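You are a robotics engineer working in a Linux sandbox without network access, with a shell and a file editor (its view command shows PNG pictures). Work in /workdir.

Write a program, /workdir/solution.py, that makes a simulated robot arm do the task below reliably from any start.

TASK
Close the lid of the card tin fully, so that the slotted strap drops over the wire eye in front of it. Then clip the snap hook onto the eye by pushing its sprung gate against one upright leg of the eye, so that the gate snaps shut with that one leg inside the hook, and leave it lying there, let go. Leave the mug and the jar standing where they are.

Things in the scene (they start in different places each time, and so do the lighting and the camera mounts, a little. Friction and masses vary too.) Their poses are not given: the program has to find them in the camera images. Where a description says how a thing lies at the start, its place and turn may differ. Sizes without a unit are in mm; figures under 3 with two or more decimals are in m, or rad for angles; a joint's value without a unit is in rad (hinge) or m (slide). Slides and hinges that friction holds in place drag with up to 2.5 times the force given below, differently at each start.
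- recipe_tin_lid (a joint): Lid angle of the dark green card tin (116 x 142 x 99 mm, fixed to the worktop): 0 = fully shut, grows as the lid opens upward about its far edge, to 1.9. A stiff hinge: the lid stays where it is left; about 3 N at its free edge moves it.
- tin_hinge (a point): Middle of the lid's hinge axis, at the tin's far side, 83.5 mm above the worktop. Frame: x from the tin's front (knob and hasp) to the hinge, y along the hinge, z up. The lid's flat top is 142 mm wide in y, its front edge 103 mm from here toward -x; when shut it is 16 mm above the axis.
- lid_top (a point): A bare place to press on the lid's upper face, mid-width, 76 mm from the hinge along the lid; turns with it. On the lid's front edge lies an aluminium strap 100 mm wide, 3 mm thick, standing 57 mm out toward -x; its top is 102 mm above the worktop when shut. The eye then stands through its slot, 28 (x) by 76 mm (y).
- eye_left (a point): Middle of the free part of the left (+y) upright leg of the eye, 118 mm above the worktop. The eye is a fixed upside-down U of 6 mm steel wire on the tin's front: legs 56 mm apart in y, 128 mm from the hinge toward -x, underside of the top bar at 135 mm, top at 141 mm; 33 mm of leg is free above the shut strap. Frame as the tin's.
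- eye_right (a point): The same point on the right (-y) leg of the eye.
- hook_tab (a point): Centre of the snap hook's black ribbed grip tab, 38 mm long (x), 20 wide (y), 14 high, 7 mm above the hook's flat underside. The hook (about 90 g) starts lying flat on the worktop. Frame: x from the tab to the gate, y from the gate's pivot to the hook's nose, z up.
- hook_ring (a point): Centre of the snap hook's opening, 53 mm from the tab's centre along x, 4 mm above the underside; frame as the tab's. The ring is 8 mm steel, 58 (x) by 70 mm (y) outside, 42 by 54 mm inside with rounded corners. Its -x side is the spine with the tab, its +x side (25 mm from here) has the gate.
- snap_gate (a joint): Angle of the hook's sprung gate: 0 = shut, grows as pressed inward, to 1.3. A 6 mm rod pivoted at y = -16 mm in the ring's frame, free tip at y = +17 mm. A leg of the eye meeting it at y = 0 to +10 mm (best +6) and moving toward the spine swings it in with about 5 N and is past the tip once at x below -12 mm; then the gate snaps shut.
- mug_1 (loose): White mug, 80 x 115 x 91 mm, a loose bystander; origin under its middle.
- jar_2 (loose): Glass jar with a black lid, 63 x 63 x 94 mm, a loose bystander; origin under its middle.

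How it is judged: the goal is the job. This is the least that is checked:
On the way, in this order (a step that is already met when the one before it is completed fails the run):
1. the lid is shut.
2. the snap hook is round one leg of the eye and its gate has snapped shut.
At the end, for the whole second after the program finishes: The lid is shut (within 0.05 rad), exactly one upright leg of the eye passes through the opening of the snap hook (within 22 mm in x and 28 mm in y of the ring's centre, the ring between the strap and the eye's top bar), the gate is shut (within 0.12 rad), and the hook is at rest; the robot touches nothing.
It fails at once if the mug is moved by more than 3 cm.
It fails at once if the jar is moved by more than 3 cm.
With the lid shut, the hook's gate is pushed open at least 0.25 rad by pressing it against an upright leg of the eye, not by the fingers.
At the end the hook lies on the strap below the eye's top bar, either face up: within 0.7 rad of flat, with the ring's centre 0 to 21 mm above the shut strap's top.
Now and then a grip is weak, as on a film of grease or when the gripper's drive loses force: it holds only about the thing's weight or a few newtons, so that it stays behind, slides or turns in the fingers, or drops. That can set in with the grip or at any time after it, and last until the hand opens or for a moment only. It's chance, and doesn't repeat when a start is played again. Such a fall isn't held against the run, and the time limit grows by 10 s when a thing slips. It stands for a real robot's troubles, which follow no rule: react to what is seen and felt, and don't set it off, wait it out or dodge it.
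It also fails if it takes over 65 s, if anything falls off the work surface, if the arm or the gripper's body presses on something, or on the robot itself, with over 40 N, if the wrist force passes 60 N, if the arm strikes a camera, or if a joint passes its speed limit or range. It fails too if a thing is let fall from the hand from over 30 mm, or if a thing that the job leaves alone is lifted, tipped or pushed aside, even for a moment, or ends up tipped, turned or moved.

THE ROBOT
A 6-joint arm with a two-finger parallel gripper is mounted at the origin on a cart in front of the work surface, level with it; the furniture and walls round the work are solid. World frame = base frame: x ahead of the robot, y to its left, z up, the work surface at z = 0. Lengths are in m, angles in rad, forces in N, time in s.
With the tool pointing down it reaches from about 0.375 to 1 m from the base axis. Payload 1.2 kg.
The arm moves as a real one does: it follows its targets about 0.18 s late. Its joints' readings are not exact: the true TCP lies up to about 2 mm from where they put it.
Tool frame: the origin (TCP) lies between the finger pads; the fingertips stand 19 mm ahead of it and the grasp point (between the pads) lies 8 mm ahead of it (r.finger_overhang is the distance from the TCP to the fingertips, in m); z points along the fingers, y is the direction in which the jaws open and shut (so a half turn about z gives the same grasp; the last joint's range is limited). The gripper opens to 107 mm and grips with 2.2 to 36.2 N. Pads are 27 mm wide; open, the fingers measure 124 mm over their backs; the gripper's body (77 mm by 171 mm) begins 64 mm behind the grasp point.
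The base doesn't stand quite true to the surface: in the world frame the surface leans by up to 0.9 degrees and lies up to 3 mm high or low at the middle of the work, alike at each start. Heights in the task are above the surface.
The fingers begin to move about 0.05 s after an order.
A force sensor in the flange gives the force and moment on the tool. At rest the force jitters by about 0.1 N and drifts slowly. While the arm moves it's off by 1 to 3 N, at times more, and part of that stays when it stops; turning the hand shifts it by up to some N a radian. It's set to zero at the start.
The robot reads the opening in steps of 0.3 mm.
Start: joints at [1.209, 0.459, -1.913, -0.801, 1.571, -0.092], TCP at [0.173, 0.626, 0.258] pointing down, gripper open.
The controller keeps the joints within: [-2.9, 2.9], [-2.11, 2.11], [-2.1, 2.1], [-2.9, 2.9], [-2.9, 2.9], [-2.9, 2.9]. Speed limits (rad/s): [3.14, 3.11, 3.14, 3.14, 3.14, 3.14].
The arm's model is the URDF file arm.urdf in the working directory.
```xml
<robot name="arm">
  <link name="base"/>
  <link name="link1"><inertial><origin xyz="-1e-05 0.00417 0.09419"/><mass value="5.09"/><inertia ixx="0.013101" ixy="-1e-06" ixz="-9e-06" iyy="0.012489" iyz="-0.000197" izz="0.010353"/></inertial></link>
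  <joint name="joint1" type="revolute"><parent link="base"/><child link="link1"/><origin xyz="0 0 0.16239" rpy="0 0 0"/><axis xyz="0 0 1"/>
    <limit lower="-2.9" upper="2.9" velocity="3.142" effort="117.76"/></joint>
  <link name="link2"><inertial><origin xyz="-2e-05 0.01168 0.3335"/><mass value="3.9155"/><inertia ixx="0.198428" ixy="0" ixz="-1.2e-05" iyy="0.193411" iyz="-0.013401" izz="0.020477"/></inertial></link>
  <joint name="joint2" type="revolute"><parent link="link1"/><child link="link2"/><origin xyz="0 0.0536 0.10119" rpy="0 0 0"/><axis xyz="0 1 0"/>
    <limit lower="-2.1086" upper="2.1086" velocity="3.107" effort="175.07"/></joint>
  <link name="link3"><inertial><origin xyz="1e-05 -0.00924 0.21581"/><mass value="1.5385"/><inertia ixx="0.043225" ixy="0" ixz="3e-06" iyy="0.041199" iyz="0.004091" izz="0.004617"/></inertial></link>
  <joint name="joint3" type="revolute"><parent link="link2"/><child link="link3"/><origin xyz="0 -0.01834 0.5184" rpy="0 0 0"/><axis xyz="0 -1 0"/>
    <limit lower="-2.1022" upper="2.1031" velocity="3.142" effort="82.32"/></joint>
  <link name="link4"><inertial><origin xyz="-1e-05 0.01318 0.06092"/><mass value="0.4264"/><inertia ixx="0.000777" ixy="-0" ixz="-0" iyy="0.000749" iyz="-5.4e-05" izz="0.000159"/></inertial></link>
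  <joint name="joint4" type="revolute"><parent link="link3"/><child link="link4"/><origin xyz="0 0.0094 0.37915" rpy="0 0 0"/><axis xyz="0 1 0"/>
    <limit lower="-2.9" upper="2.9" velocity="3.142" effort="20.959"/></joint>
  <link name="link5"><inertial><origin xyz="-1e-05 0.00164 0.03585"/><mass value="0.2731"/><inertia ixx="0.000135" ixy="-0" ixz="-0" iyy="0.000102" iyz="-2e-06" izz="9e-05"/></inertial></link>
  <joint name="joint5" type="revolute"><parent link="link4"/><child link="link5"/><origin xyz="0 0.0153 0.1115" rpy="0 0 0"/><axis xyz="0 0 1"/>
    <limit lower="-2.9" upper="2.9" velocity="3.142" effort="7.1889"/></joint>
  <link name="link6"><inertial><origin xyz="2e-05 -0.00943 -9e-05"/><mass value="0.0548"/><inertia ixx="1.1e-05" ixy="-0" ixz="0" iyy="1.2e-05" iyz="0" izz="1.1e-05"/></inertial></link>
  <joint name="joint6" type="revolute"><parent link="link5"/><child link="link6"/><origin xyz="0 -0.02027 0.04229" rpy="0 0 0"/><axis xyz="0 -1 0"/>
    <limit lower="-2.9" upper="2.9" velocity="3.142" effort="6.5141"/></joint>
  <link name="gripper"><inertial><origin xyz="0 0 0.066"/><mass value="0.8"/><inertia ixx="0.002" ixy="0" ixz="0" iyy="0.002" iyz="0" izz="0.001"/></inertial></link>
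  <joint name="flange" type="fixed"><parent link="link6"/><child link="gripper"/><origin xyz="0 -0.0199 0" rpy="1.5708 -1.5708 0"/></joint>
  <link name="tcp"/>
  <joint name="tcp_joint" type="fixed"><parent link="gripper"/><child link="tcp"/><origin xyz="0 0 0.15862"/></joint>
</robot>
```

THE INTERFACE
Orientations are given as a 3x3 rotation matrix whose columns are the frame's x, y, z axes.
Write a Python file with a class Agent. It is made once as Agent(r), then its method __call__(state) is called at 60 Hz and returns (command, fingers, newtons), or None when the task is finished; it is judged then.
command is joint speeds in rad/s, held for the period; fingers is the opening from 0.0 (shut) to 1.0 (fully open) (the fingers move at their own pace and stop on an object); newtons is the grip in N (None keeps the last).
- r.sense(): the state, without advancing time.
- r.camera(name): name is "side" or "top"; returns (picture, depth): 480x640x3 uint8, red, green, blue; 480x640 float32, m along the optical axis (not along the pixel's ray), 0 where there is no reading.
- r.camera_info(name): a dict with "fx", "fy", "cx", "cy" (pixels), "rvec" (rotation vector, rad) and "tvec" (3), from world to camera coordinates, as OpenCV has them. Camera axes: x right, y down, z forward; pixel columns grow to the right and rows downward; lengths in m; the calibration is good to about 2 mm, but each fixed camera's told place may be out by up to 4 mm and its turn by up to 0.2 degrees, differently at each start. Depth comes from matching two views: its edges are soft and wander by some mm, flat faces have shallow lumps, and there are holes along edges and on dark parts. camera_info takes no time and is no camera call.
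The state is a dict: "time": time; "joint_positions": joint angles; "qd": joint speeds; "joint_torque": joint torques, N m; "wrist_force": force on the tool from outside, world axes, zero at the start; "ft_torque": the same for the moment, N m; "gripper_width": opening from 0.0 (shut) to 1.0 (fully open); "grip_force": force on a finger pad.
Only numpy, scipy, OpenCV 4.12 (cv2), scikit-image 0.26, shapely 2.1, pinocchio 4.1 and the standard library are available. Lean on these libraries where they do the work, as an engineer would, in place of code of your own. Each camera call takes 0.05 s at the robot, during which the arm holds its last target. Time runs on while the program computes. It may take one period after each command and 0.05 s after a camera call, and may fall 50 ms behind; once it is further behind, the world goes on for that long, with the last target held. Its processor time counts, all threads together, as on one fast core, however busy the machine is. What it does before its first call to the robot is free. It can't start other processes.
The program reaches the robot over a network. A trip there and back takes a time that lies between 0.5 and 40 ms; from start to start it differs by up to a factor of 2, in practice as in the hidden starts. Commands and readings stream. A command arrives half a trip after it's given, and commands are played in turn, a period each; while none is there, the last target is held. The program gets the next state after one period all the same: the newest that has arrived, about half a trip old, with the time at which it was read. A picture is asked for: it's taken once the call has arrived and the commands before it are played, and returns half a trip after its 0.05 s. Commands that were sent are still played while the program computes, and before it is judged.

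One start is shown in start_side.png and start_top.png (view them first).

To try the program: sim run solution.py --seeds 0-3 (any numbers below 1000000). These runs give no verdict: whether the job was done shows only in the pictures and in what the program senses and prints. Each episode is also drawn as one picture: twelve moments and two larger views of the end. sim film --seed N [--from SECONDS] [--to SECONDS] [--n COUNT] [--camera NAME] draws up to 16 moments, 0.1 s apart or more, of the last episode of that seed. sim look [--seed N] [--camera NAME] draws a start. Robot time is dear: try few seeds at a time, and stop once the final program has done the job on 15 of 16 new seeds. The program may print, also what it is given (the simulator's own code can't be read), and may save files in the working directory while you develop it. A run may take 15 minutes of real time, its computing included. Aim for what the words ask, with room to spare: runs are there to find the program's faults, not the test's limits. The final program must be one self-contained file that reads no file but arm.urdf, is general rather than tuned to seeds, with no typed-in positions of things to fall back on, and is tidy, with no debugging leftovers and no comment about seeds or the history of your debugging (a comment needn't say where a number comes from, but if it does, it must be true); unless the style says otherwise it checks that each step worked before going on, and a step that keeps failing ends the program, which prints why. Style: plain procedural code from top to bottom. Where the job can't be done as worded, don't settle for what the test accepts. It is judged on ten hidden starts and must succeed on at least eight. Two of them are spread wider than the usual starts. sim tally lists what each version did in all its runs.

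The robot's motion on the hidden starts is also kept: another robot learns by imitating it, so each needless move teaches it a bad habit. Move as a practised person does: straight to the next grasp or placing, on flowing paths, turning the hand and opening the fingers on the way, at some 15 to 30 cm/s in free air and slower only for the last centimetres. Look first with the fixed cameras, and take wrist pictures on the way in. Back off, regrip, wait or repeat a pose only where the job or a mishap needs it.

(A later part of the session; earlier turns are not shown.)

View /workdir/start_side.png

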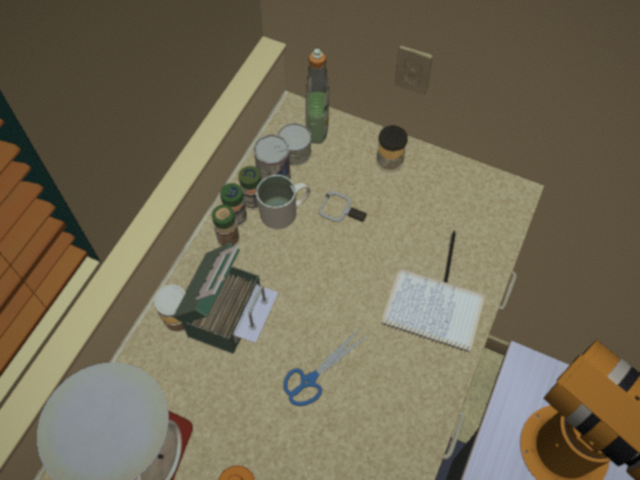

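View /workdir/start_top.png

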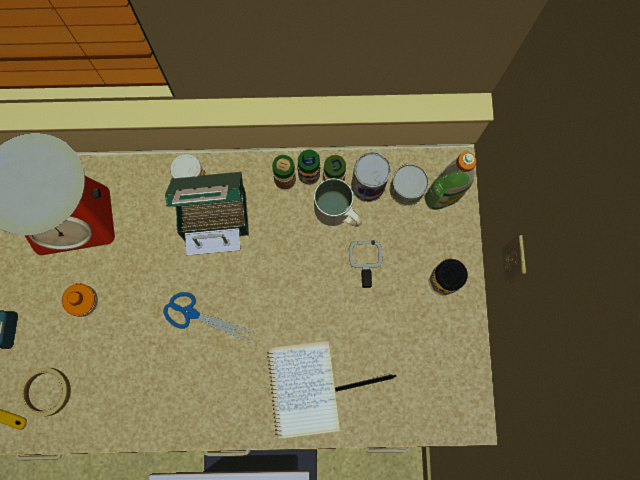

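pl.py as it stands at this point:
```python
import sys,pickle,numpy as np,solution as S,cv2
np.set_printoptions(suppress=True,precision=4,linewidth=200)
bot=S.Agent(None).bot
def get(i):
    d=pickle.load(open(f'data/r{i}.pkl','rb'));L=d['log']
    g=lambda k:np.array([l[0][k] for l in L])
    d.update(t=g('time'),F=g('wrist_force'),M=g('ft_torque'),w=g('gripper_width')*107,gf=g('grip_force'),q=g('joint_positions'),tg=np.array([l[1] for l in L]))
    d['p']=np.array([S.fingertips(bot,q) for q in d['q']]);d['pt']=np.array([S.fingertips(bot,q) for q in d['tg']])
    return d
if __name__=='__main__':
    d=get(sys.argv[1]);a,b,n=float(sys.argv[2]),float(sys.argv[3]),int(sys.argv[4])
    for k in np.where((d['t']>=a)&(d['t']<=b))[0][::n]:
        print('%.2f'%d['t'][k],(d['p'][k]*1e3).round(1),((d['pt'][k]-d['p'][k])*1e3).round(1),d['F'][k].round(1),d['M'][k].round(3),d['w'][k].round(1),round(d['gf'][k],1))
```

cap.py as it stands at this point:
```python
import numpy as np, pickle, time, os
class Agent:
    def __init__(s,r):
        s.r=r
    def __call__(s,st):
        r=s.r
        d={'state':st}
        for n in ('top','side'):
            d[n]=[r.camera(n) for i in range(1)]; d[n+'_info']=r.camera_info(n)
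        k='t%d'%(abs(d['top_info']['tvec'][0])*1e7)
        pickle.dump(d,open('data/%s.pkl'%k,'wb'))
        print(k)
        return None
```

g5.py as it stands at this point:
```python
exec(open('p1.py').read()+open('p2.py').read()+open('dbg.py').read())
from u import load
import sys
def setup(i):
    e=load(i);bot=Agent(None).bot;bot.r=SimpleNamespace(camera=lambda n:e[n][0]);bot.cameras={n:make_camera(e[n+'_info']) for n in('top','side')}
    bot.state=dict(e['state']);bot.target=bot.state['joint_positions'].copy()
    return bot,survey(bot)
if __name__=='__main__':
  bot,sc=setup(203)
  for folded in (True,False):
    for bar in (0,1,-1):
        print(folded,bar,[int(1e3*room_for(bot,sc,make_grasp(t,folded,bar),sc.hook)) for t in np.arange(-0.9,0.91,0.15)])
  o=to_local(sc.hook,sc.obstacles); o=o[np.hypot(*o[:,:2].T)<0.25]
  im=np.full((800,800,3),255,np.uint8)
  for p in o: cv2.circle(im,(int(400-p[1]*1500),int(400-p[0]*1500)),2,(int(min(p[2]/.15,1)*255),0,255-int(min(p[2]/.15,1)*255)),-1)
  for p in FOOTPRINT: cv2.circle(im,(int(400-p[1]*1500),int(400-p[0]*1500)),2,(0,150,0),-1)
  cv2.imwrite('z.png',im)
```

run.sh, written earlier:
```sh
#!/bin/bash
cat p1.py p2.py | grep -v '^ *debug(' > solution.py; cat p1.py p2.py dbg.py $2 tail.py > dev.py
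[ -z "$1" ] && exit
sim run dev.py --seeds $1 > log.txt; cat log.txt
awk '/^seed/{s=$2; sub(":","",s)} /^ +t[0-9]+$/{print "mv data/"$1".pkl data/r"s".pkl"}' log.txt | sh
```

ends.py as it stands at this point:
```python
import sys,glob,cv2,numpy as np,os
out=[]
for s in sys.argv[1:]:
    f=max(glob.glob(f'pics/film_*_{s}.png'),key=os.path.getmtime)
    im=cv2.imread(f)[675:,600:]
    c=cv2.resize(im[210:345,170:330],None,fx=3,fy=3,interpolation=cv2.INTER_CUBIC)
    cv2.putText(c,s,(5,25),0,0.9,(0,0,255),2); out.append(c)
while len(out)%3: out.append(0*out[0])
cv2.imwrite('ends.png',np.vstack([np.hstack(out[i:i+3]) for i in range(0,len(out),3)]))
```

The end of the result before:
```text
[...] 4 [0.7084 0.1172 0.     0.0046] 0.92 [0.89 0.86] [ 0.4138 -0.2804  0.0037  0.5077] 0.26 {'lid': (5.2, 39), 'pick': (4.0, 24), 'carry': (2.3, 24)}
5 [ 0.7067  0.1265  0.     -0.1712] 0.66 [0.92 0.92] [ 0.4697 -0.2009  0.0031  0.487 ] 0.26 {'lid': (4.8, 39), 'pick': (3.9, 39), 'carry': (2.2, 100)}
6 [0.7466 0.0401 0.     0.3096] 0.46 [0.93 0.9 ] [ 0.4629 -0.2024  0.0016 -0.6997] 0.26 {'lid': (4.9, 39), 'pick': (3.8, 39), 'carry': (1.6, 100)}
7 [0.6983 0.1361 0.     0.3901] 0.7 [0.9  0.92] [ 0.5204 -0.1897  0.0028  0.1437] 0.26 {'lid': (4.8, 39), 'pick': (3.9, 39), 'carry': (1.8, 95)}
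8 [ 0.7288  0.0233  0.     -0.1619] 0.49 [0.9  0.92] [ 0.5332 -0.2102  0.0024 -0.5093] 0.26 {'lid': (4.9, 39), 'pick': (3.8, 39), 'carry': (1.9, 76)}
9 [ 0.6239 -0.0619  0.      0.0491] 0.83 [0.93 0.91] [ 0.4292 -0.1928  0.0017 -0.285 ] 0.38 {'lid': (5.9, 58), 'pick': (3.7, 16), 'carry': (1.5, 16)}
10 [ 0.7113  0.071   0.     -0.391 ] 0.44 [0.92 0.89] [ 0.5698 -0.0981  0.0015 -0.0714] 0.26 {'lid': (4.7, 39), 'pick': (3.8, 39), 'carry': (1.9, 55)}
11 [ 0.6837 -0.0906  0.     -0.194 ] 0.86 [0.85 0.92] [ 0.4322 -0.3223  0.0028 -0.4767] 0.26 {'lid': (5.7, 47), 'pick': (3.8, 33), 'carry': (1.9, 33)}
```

```bash
cd /workdir && ./run.sh 203,140,112
```

```text
seed 203: ran (24.68 s, 0.81 s of it while the program computed)
  peaks (forces smoothed over 0.04 s; joint_speed as a share of its limit): {'wrist_N': 20.1, 'joint_speed': 0.64}
  printed:
    survey [0.731  0.0934 0.     0.1765] 0.8094 (np.float64(0.8773584905660378), np.float64(0.8679245283018868)) [ 0.4804 -0.3611  0.004   0.7717] 1 [-0.0013 -0.008 ]
    lid True 0.04 0 3.4535 -0.0021 6.35
    pull -0.15 [0.0521 0.031  0.003 ] [ 0.4433 -0.2905  0.0014 -0.58  ]
    touch -0.0014
    grasp 0.26 1
    sight 0.8 [-0.006   0.0011  0.    ] -0.0176 16.5333
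    sight 1.0 [0.0033 0.0021 0.    ] 0.0079 18.9417
    push True 2.8611 -0.0127 21.2583
    laid 0.0017 22.175
    final 0.5938 [ 0.0013 -0.0009  0.    ] 0.0213 23.275
    Done: the lid is shut and the hook lies clipped to the eye.
    t1248595
seed 140: ran (32.05 s, 1.44 s of it while the program computed)
  peaks (forces smoothed over 0.04 s; joint_speed as a share of its limit): {'wrist_N': 18.86, 'joint_speed': 0.63}
  printed:
    survey [0.7453 0.0153 0.     0.093 ] 0.8858 (np.float64(0.8584905660377359), np.float64(0.8584905660377359)) [ 0.3999 -0.4441  0.0049  0.7496] 1 [-0.0038 -0.0078]
    lid True 0.04 0 2.1985 -0.0016 6.4417
    pull -0.6 [0.0494 0.031  0.0086] [ 0.3713 -0.2882  0.0022  0.0448]
    touch -0.0021
    Mishap: the hook slipped from the fingers.
    locate None (array([ 0.3994, -0.4415,  0.0026,  0.7774]), 1) 14.3667
    pull -0.6 [0.0494 0.031  0.0086] [ 0.3713 -0.2882  0.0022  0.0587]
    touch -0.0014
    grasp 0.26 1
    touch -0.0024
    sight 1.0 [-0.0014  0.0036  0.    ] 0.0301 24.0917
    sight 0.95 [-0.0016  0.0001  0.    ] 0.0038 26.3667
    push True 3.5527 -0.0128 28.75
    laid 0.0029 29.5667
    final 0.6875 [ 0.0016 -0.0026  0.    ] 0.0209 30.6833
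    Done: the lid is shut and the hook lies clipped to the eye.
    t1717572
seed 112: ran (25.37 s, 0.96 s of it while the program computed)
  peaks (forces smoothed over 0.04 s; joint_speed as a share of its limit): {'wrist_N': 28.25, 'joint_speed': 0.64}
  printed:
    survey [ 0.7332 -0.0589  0.     -0.3266] 0.8147 (np.float64(0.8773584905660378), np.float64(0.8773584905660378)) [ 0.4893 -0.3761  0.0025 -0.0123] 1 [ 0.0008 -0.0085]
    lid True 0.04 0 6.4467 -0.0013 7.0417
    pull 0 [0.053 0.031 0.001] [ 0.5102 -0.3343  0.0009 -0.58  ]
    touch 0.0012
    grasp 0.26 1
    sight 0.75 [ 0.0007 -0.0008  0.    ] -0.0129 17.1333
    sight 0.9167 [-0.0022  0.0016  0.    ] 0.0181 19.575
    push True 3.0679 -0.0126 21.9583
    laid 0.0012 22.9083
    final 0.5357 [ 0.0009 -0.0012  0.    ] 0.0138 24.0083
    Done: the lid is shut and the hook lies clipped to the eye.
    t1564250
seed 112 drawn, picture: /workdir/pics/film_67_112.png
seed 140 drawn, picture: /workdir/pics/film_67_140.png
seed 203 drawn, picture: /workdir/pics/film_67_203.png
3 run
```

```bash
cd /workdir && python3 pl.py 140 11.6 13.3 3; echo; python3 pl.py 140 17.6 20.2 4; python3 pl.py 203 11 13.5 5
```

View /workdir/pics/film_67_140.png

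```text
11.60 [ 415.1 -387.9   10.2] [-0.2  0.2 -2.7] [ 8.5 -1.6 -1. ] [ 0.172 -0.373 -0.187] 35.9 0.0
11.65 [ 415.1 -387.9    9.5] [-0.2  0.1 -2.7] [ 8.2 -1.7 -0.9] [ 0.184 -0.368 -0.187] 35.9 0.0
11.70 [ 415.1 -387.9    8.8] [-0.2  0.2 -2.6] [ 8.3 -1.4  0.6] [ 0.048 -0.311 -0.181] 35.9 1.0
11.75 [ 415.1 -388.     8.6] [0.  0.  0.1] [9.4 0.2 5.2] [ 0.025 -0.125 -0.254] 35.9 3.2
11.80 [ 415.1 -388.1    8.5] [-0.   0.1  0.2] [9.3 0.9 7.2] [ 0.03  -0.03  -0.292] 35.9 4.2
11.85 [ 415.1 -388.1    8.5] [-0.1  0.2  0.6] [9.4 1.2 6.8] [ 0.079 -0.04  -0.313] 35.9 3.8
11.90 [ 415.1 -388.1    8.5] [-0.1  0.3  1.1] [9.4 0.9 6.6] [ 0.051 -0.079 -0.272] 35.9 3.8
11.95 [ 415.1 -388.1    8.6] [-0.2  0.3  1.2] [9.2 0.7 5.1] [ 0.152 -0.11  -0.313] 35.9 3.1
12.00 [ 415.1 -388.1    8.7] [-0.2  0.3  1.1] [8.1 0.5 2.9] [ 0.264 -0.089 -0.354] 35.9 2.0
12.05 [ 415.2 -388.2    8.8] [-0.3  0.4  1. ] [ 9.  -2.6  1.7] [-0.183 -0.411 -0.04 ] 34.4 1.2
12.10 [ 415.3 -388.3    8.8] [-0.4  0.5  0.9] [ 8.8 -2.4  0.2] [-0.027 -0.401 -0.101] 27.4 0.6
12.15 [ 415.3 -388.2    8.9] [-0.4  0.4  0.9] [ 8.7 -2.1 -0.4] [ 0.064 -0.387 -0.134] 18.1 0.3
12.20 [ 415.3 -388.1    8.9] [-0.4  0.3  0.9] [ 8.3 -1.8 -0.6] [ 0.113 -0.353 -0.17 ] 8.3 0.2
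12.25 [ 415.2 -388.     8.9] [-0.3  0.2  0.8] [ 8.5 -2.  -0.7] [ 0.074 -0.347 -0.17 ] 6.2 30.0
12.30 [ 415.1 -388.     9. ] [-0.2  0.2  0.9] [ 8.4 -1.8 -1.6] [ 0.162 -0.415 -0.183] 6.2 30.0
12.35 [ 415.1 -387.9    9. ] [-0.2  0.2  1.6] [ 8.4 -1.7 -1.8] [ 0.199 -0.397 -0.183] 6.2 30.0
12.40 [ 415.1 -387.9    9.1] [-0.2  0.4  3.6] [ 8.7 -1.7 -1.7] [ 0.202 -0.39  -0.187] 6.2 30.0
12.45 [ 414.6 -388.1   10.3] [0.4 1.6 5.9] [ 8.  -2.3  3.8] [-0.291  0.081 -0.161] 5.9 11.7
12.50 [ 414.7 -388.1   11.2] [0.5 4.4 9.5] [ 8.5 -2.   5.9] [-0.382  0.145 -0.166] 5.4 9.8
12.55 [ 414.6 -388.1   13.1] [0.7 6.  9.1] [ 8.1 -2.   4.1] [-0.244  0.06  -0.165] 2.8 3.4
12.60 [ 414.9 -387.2   14.7] [0.3 5.  7.4] [ 8.5 -2.  -1. ] [ 0.142 -0.349 -0.175] 1.0 0.2
12.65 [ 415.  -385.8   17. ] [0.2 3.6 5.1] [ 8.1 -2.  -1.3] [ 0.168 -0.362 -0.194] 0.5 0.0
12.70 [ 415.2 -384.5   19.2] [0.1 2.4 3. ] [ 8.2 -1.7 -1.1] [ 0.164 -0.362 -0.201] 0.5 0.0
12.75 [ 415.4 -383.7   20.5] [-0.1  1.5  1.7] [ 8.4 -2.1 -0.8] [ 0.169 -0.373 -0.188] 0.5 0.0
12.80 [ 415.5 -383.1   21.2] [-0.2  1.   1. ] [ 8.3 -2.  -1.2] [ 0.175 -0.363 -0.195] 0.5 0.0
12.85 [ 415.5 -382.8   21.5] [-0.2  0.6  0.7] [ 8.3 -2.1 -1.1] [ 0.168 -0.372 -0.191] 0.5 0.0
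12.90 [ 415.5 -382.6   21.6] [-0.2  0.4  0.5] [ 8.  -1.8 -1. ] [ 0.168 -0.378 -0.195] 3.9 0.0
12.95 [ 415.4 -382.5   21.7] [-0.1  0.3  0.5] [ 8.3 -1.9 -1. ] [ 0.151 -0.374 -0.188] 11.9 0.0
13.00 [ 415.4 -382.4   21.8] [-0.1  0.2  0.4] [ 8.2 -2.  -1.3] [ 0.167 -0.372 -0.188] 21.5 0.0
13.05 [ 415.4 -382.4   21.8] [-0.1  0.2  0.8] [ 8.2 -2.  -1.1] [ 0.178 -0.376 -0.165] 27.2 0.0
13.10 [ 415.4 -382.3   21.8] [-0.1  0.2  1.9] [ 7.9 -2.1 -1.4] [ 0.171 -0.371 -0.183] 29.0 0.0
13.15 [ 415.4 -382.3   21.9] [-0.3  0.3  4.3] [ 8.3 -2.1 -1.1] [ 0.173 -0.377 -0.179] 29.7 0.0
13.20 [ 415.4 -382.3   22.2] [-0.6  0.6  8.2] [ 7.9 -1.7 -1.2] [ 0.178 -0.369 -0.188] 30.0 0.0
13.25 [ 415.3 -382.2   22.9] [-1.3  1.2 13.5] [ 8.2 -2.2 -1.7] [ 0.179 -0.386 -0.179] 30.0 0.0
13.30 [ 415.  -382.    24.6] [-2.4  2.3 19.5] [ 8.3 -1.8 -1.9] [ 0.181 -0.388 -0.18 ] 30.0 0.0

17.61 [ 413.1 -384.9   12.5] [-0.2  0.2 -3. ] [ 8.7 -1.6 -1.1] [ 0.214 -0.386 -0.209] 35.9 0.0
17.68 [ 413.1 -384.9   11.4] [-0.2  0.2 -2.9] [ 8.5 -1.4 -0.9] [ 0.187 -0.38  -0.196] 35.9 0.0
17.74 [ 413.1 -384.9   10.4] [-0.2  0.2 -2.8] [ 8.6 -1.3 -1.1] [ 0.2   -0.378 -0.193] 35.9 0.0
17.81 [ 413.1 -384.9    9.4] [-0.2  0.2 -2.7] [ 8.6 -1.4 -0.7] [ 0.188 -0.369 -0.188] 35.9 0.0
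17.88 [ 413.  -385.     8.7] [-0.1  0.2 -2.9] [ 9.4 -0.4  3.3] [ 0.041 -0.281 -0.191] 35.9 2.2
17.94 [ 413.  -385.     8.5] [0.  0.  0.1] [9.8 1.4 7.1] [ 0.053 -0.076 -0.307] 35.9 4.1
18.01 [ 413.  -385.1    8.5] [-0.1  0.2  0.6] [9.8 1.7 7.3] [ 0.123 -0.07  -0.309] 35.9 4.1
18.07 [ 413.  -385.1    8.5] [-0.1  0.3  1.2] [9.9 1.5 6.9] [ 0.12  -0.143 -0.275] 35.9 3.8
18.14 [ 413.  -385.1    8.6] [-0.2  0.4  1.1] [8.5 1.4 3.8] [ 0.325 -0.119 -0.367] 35.9 2.4
18.21 [ 413.1 -385.2    8.7] [-0.3  0.5  1. ] [ 9.5 -2.5  1.5] [-0.145 -0.426 -0.039] 34.4 1.2
18.27 [ 413.3 -385.3    8.9] [-0.4  0.6  0.9] [ 8.8 -2.3  0.1] [ 0.027 -0.405 -0.109] 24.6 0.5
18.34 [ 413.2 -385.1    8.9] [-0.4  0.4  0.8] [ 8.6 -1.7 -0.1] [ 0.137 -0.386 -0.165] 11.6 0.3
18.41 [ 413.1 -385.     9. ] [-0.3  0.3  0.8] [ 8.5 -1.8 -0.1] [ 0.126 -0.346 -0.172] 6.2 30.0
18.48 [ 413.1 -384.9    9. ] [-0.2  0.2  1.1] [ 8.6 -1.5 -1.2] [ 0.191 -0.387 -0.185] 6.2 30.0
18.54 [ 413.  -384.8    9. ] [-0.2  0.2  2.8] [ 8.6 -1.8 -1.3] [ 0.213 -0.402 -0.185] 6.2 30.0
18.61 [ 413.1 -384.8    9.2] [-0.1  1.3  6.9] [ 8.1 -1.8 -1.6] [ 0.233 -0.406 -0.191] 6.2 30.0
18.68 [ 412.9 -384.7   10.2] [ 0.4  5.5 12. ] [ 8.7 -1.7 -2.3] [ 0.276 -0.422 -0.187] 6.2 30.0
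18.74 [ 412.6 -384.1   12.7] [ 1.4 14.  13.7] [ 8.5 -1.9 -2.8] [ 0.296 -0.434 -0.181] 6.2 30.0
18.81 [ 412.6 -381.8   17.4] [ 2.3 23.2 10.5] [ 8.6 -1.8 -2.7] [ 0.25  -0.413 -0.201] 6.2 30.0
18.88 [ 413.  -376.4   22.5] [ 2.9 29.6  5.5] [ 7.9 -2.  -2.3] [ 0.227 -0.405 -0.181] 6.2 30.0
18.94 [ 413.9 -368.1   26.4] [ 2.7 33.3  1.7] [ 8.2 -2.5 -1.1] [ 0.226 -0.428 -0.186] 6.2 30.0
19.01 [ 415.1 -358.    28.4] [ 2.2 35.1 -0.2] [ 8.9 -1.6 -1. ] [ 0.204 -0.459 -0.173] 6.2 30.0
19.07 [ 416.1 -346.6   28.9] [ 1.9 35.8 -0.6] [ 7.8 -1.4 -1.7] [ 0.205 -0.494 -0.172] 6.2 30.0
19.14 [ 416.8 -334.8   28.7] [ 1.6 35.9 -0.4] [ 7.9 -2.3 -2.1] [ 0.2   -0.498 -0.172] 6.2 30.0
19.21 [ 417.4 -322.8   28.6] [ 1.2 36.  -0.1] [ 7.6 -2.5 -2.3] [ 0.153 -0.513 -0.167] 6.2 30.0
19.27 [ 418.  -310.8   28.5] [ 0.8 36.  -0.1] [ 7.5 -2.9 -2. ] [ 0.153 -0.511 -0.159] 6.2 30.0
19.34 [ 418.7 -299.1   28.6] [ 0.1 35.4 -1.1] [ 7.4 -2.6 -1. ] [ 0.094 -0.535 -0.147] 6.2 30.0
19.41 [ 419.1 -287.2   28.6] [-0.3 31.  -5. ] [ 7.8 -2.3 -1.5] [ 0.07  -0.545 -0.136] 6.2 30.0
19.48 [ 419.3 -275.9   28.2] [-0.5 21.6 -9.8] [ 6.3 -3.6 -1.8] [ 0.07  -0.531 -0.149] 6.2 30.0
19.54 [ 419.5 -266.8   26.5] [ -0.7  12.4 -11.8] [ 6.6 -3.6 -1.7] [ 0.067 -0.527 -0.156] 6.2 30.0
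19.61 [ 419.4 -260.8   23.2] [ -0.6   6.5 -10.7] [ 6.8 -3.6 -2.3] [ 0.047 -0.549 -0.15 ] 6.2 30.0
19.68 [ 419.1 -257.5   19.3] [-0.3  3.2 -8.4] [ 6.  -3.4 -2.4] [ 0.01  -0.562 -0.126] 6.2 30.0
19.74 [ 418.9 -256.    15.9] [-0.1  1.6 -6. ] [ 6.3 -3.4 -1.7] [-0.008 -0.576 -0.125] 6.2 30.0
19.81 [ 418.7 -255.3   13.5] [ 0.1  0.9 -3.7] [ 6.  -3.8 -2.3] [-0.009 -0.562 -0.114] 6.2 30.0
19.88 [ 418.7 -254.9   11.9] [ 0.  -0.2  1.2] [ 5.8 -3.8 -1.5] [-0.01  -0.571 -0.109] 6.2 30.0
19.94 [ 418.7 -254.8   11.2] [ 0.1 -0.3  1.9] [ 5.9 -3.5 -0.8] [-0.059 -0.432 -0.094] 7.8 0.0
20.01 [ 418.8 -254.9   11.5] [-0.1 -0.2  1.6] [ 6.1 -3.3 -0.8] [-0.046 -0.448 -0.099] 17.8 0.0
20.07 [ 419.  -255.1   12.1] [-0.3 -0.   2. ] [ 5.9 -3.6 -1. ] [-0.06  -0.42  -0.099] 26.9 0.0
20.14 [ 419.2 -255.3   12.5] [-0.4  0.1  5.3] [ 6.1 -3.8 -0.9] [-0.05  -0.438 -0.105] 29.2 0.0
11.00 [ 496.4 -302.8    6.2] [-0.3  0.2 -3. ] [ 5.9  2.2 -0.2] [-0.021  0.145  0.11 ] 35.9 0.0
11.08 [ 496.4 -302.7    4.9] [-0.3  0.2 -2.9] [ 6.   1.7 -0.2] [-0.021  0.128  0.096] 35.9 0.0
11.17 [ 496.4 -302.7    3.6] [-0.3  0.2 -2.8] [ 5.8  1.9 -0.3] [-0.013  0.137  0.118] 35.9 0.0
11.25 [ 496.4 -302.8    2.5] [-0.3  0.2 -2.8] [6.3 2.  3.1] [-0.138  0.064  0.124] 35.9 1.8
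11.33 [ 496.4 -302.8    2.3] [-0.   0.1  0.1] [5.4 3.2 8.8] [-0.071  0.295  0.093] 35.9 4.5
11.42 [ 496.4 -302.8    2.3] [-0.2  0.1  0.9] [5.6 3.1 7.9] [-0.057  0.291  0.1  ] 35.9 4.1
11.50 [ 496.4 -302.8    2.4] [-0.3  0.2  1.1] [5.4 3.2 5.3] [-0.007  0.333  0.097] 35.9 2.8
11.58 [ 496.6 -303.     2.5] [-0.5  0.4  1. ] [7.9 1.  2.7] [-0.428 -0.179  0.157] 34.4 1.4
11.67 [ 496.7 -303.1    2.6] [-0.6  0.5  0.9] [6.5 2.2 0.2] [-0.094  0.082  0.125] 21.5 0.2
11.75 [ 496.6 -302.9    2.6] [-0.5  0.3  0.9] [6.6 1.4 0.2] [-0.202  0.098  0.128] 7.2 30.0
11.83 [ 496.4 -302.8    2.7] [-0.3  0.2  1. ] [ 6.4  2.1 -1.1] [-0.02   0.131  0.126] 7.0 29.9
11.92 [ 496.3 -302.8    2.8] [-0.2  0.2  2.8] [ 6.3  2.5 -1.3] [0.003 0.138 0.119] 7.0 29.9
12.00 [ 496.3 -302.7    3.3] [0.4 0.6 8.4] [ 6.1  2.5 -2. ] [0.022 0.14  0.109] 7.0 29.9
12.08 [ 496.1 -302.6    5.1] [ 2.3  2.1 13.4] [ 6.5  2.3 -2. ] [0.031 0.151 0.116] 7.0 29.9
12.17 [ 496.1 -302.1   10. ] [ 4.9  4.  11.3] [ 5.9  1.8 -1.9] [0.042 0.163 0.108] 7.0 29.9
12.25 [ 497.7 -301.1   16.1] [5.8 5.4 5.6] [ 5.4  1.8 -1.4] [0.018 0.148 0.12 ] 7.0 29.9
12.33 [ 500.2 -299.5   20.5] [5.4 5.8 1.3] [ 5.2  1.3 -1.1] [0.033 0.129 0.117] 7.0 29.9
12.42 [ 502.8 -297.5   22.6] [ 4.6  5.2 -0.7] [ 5.6  0.9 -0.9] [0.052 0.109 0.119] 7.0 29.9
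12.50 [ 505.  -295.4   23. ] [ 3.9  4.1 -1. ] [ 6.1  1.4 -1.2] [0.041 0.086 0.115] 7.0 29.9
12.58 [ 506.8 -293.6   22.9] [ 3.   2.9 -0.9] [ 5.8  0.2 -1.8] [0.043 0.079 0.108] 7.0 29.9
12.67 [ 508.4 -292.1   22.8] [ 1.6  1.5 -0.8] [ 6.4  0.6 -1. ] [0.06  0.054 0.103] 7.0 29.9
12.75 [ 509.6 -291.1   22.9] [ 0.   0.4 -0.7] [ 5.6 -0.4 -0.3] [0.043 0.048 0.098] 7.0 29.9
12.83 [ 510.1 -290.7   22.9] [-1.6 -0.5 -0.7] [ 4.5 -0.7 -0.6] [0.043 0.04  0.108] 7.0 29.9
12.92 [ 509.9 -290.7   22.9] [-3.2 -1.2 -0.9] [ 5.1 -0.8 -1.3] [0.033 0.014 0.097] 7.0 29.9
13.00 [ 509.1 -291.    22.9] [-4.1 -1.6 -2.6] [ 4.2 -1.1 -1.4] [ 0.022 -0.003  0.089] 7.0 29.9
13.08 [ 507.9 -291.8   22.8] [-3.9 -1.2 -8.1] [ 4.  -1.4 -0.8] [0.017 0.021 0.079] 7.0 29.9
13.17 [ 506.6 -292.9   21.6] [ -2.7  -0.2 -12.4] [ 4.2 -1.3 -1. ] [-0.016  0.026  0.086] 7.0 29.9
13.25 [ 505.4 -293.6   17.9] [ -1.5   0.5 -11.8] [ 4.1 -1.2 -0.5] [-0.026  0.019  0.082] 7.0 29.9
13.33 [ 504.5 -293.5   12.9] [-0.6  0.5 -8.7] [ 3.8 -0.7 -0.8] [-0.022  0.003  0.066] 7.0 29.9
13.42 [ 504.1 -293.2    8.7] [-0.2  0.1 -5.3] [ 3.8 -1.1 -1.3] [-0.016  0.002  0.075] 7.0 29.9
13.50 [ 504.  -293.     5.9] [-0. -0.  1.] [ 4.1 -1.4 -1.1] [-0.016  0.007  0.067] 7.0 29.9
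```

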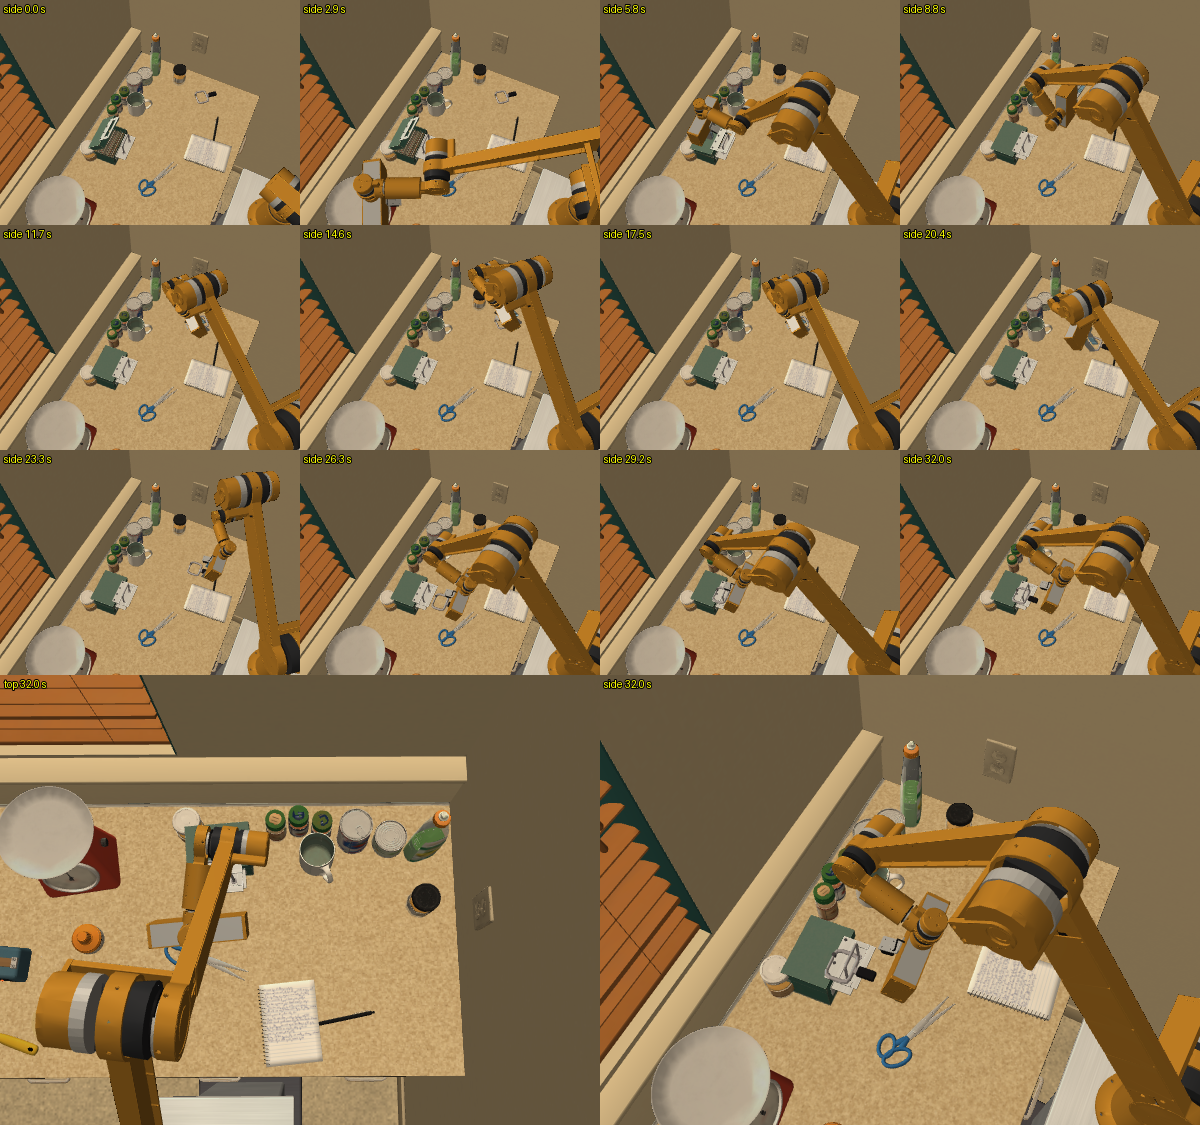

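```bash
cd /workdir && ./run.sh; awk 'length>120' solution.py; md5sum solution.py; sed -i 's/im\[210:345,170:330\]/im[215:375,165:325]/' ends.py; sim run solution.py --seeds 204-209 && python3 ends.py 204 205 206 207 208 209
```

View /workdir/ends.png

```text
21f2a00f8cef3259126a976af54ff908  solution.py
seed 204: ran (18.39 s, 0.63 s of it while the program computed)
  peaks (forces smoothed over 0.04 s; joint_speed as a share of its limit): {'wrist_N': 25.41, 'joint_speed': 0.64}
  printed:
    Done: the lid is shut and the hook lies clipped to the eye.
seed 205: ran (18.16 s, 0.53 s of it while the program computed)
  peaks (forces smoothed over 0.04 s; joint_speed as a share of its limit): {'wrist_N': 20.49, 'joint_speed': 0.64}
  printed:
    Done: the lid is shut and the hook lies clipped to the eye.
seed 206: ran (18.39 s, 0.48 s of it while the program computed)
  peaks (forces smoothed over 0.04 s; joint_speed as a share of its limit): {'wrist_N': 29.43, 'joint_speed': 0.64}
  printed:
    Done: the lid is shut and the hook lies clipped to the eye.
seed 207: ran (18.78 s, 0.53 s of it while the program computed)
  peaks (forces smoothed over 0.04 s; joint_speed as a share of its limit): {'wrist_N': 23.15, 'joint_speed': 0.63}
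  printed:
    Done: the lid is shut and the hook lies clipped to the eye.
seed 208: ran (7.64 s, 0.45 s of it while the program computed)
  peaks (forces smoothed over 0.04 s; joint_speed as a share of its limit): {'wrist_N': 19.5, 'joint_speed': 0.16}
  printed:
    Stopped: there is no room to take the hook where it lies.
seed 209: ran (23.54 s, 0.24 s of it while the program computed)
  peaks (forces smoothed over 0.04 s; joint_speed as a share of its limit): {'wrist_N': 25.19, 'joint_speed': 0.63}
  printed:
    Done: the lid is shut and the hook lies clipped to the eye.
seed 204 drawn, picture: /workdir/pics/film_73_204.png
seed 205 drawn, picture: /workdir/pics/film_73_205.png
seed 206 drawn, picture: /workdir/pics/film_73_206.png
seed 207 drawn, picture: /workdir/pics/film_73_207.png
seed 208 drawn, picture: /workdir/pics/film_73_208.png
seed 209 drawn, picture: /workdir/pics/film_73_209.png
6 run
```

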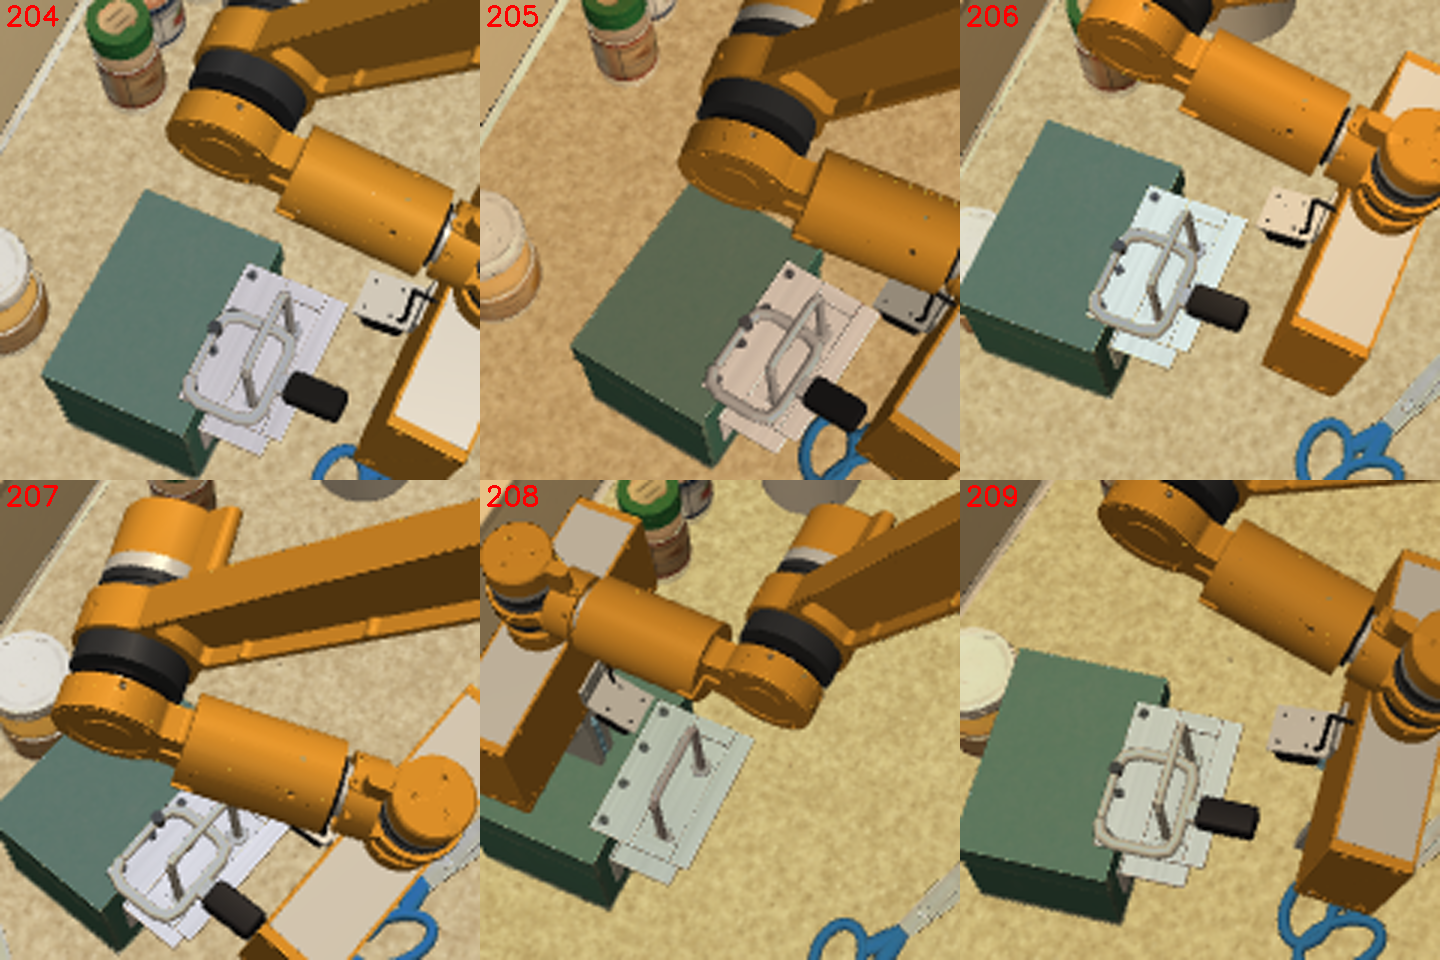

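View /workdir/pics/film_73_208.png

```bash
cd /workdir && sim run cap.py --seeds 208 > log.txt; awk '/^seed/{s=$2; sub(":","",s)} /^ +t[0-9]+$/{print "mv data/"$1".pkl data/s"s".pkl"}' log.txt | sh; sed -i 's/setup(203)/setup(int(sys.argv[1]))/' g5.py; python3 g5.py 208
```

View /workdir/z.png

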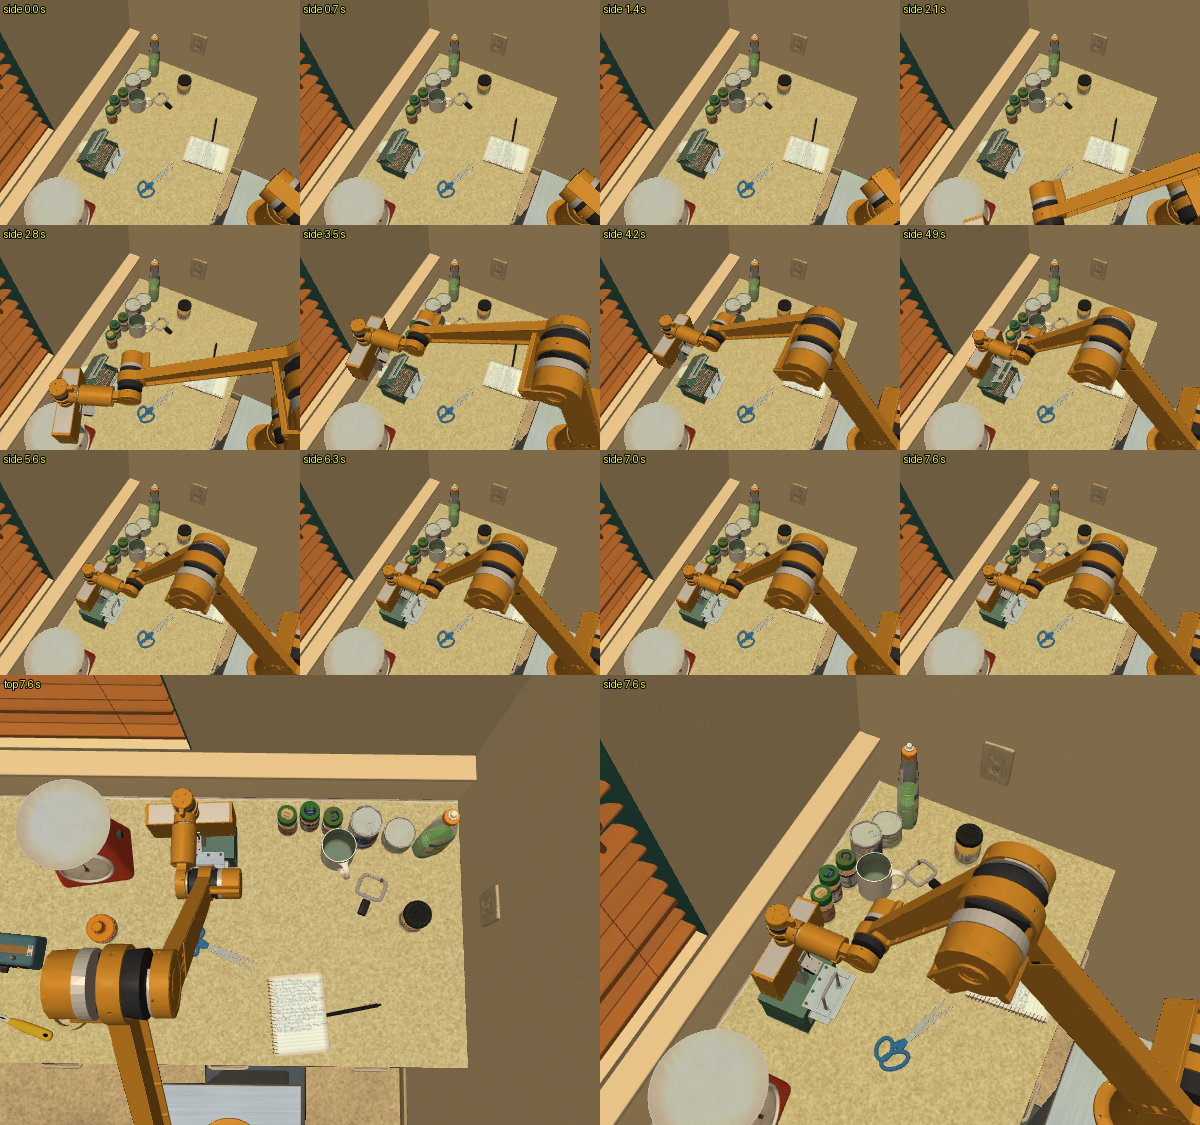

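```text
survey [0.7535 0.0747 0.     0.0448] 0.9023 (np.float64(0.8867924528301887), np.float64(0.8301886792452831)) [ 0.56   -0.3021  0.0031 -0.3539] 1 [-0.0032 -0.0066]
True 0 [0, 0, 0, 0, 0, 0, 0, 0, 1, 4, 10, 19, 29]
True 1 [0, 0, 0, 0, 0, 0, 0, 0, 2, 12, 20, 27, 28]
True -1 [0, 0, 0, 0, 0, 0, 0, 0, 0, 0, 0, 0, 0]
False 0 [0, 0, 0, 0, 0, 0, 0, 0, 0, 0, 0, 0, 0]
False 1 [0, 0, 0, 0, 0, 0, 0, 0, 2, 0, 0, 0, 28]
False -1 [0, 0, 0, 1, 9, 3, 0, 0, 0, 0, 0, 0, 0]
```

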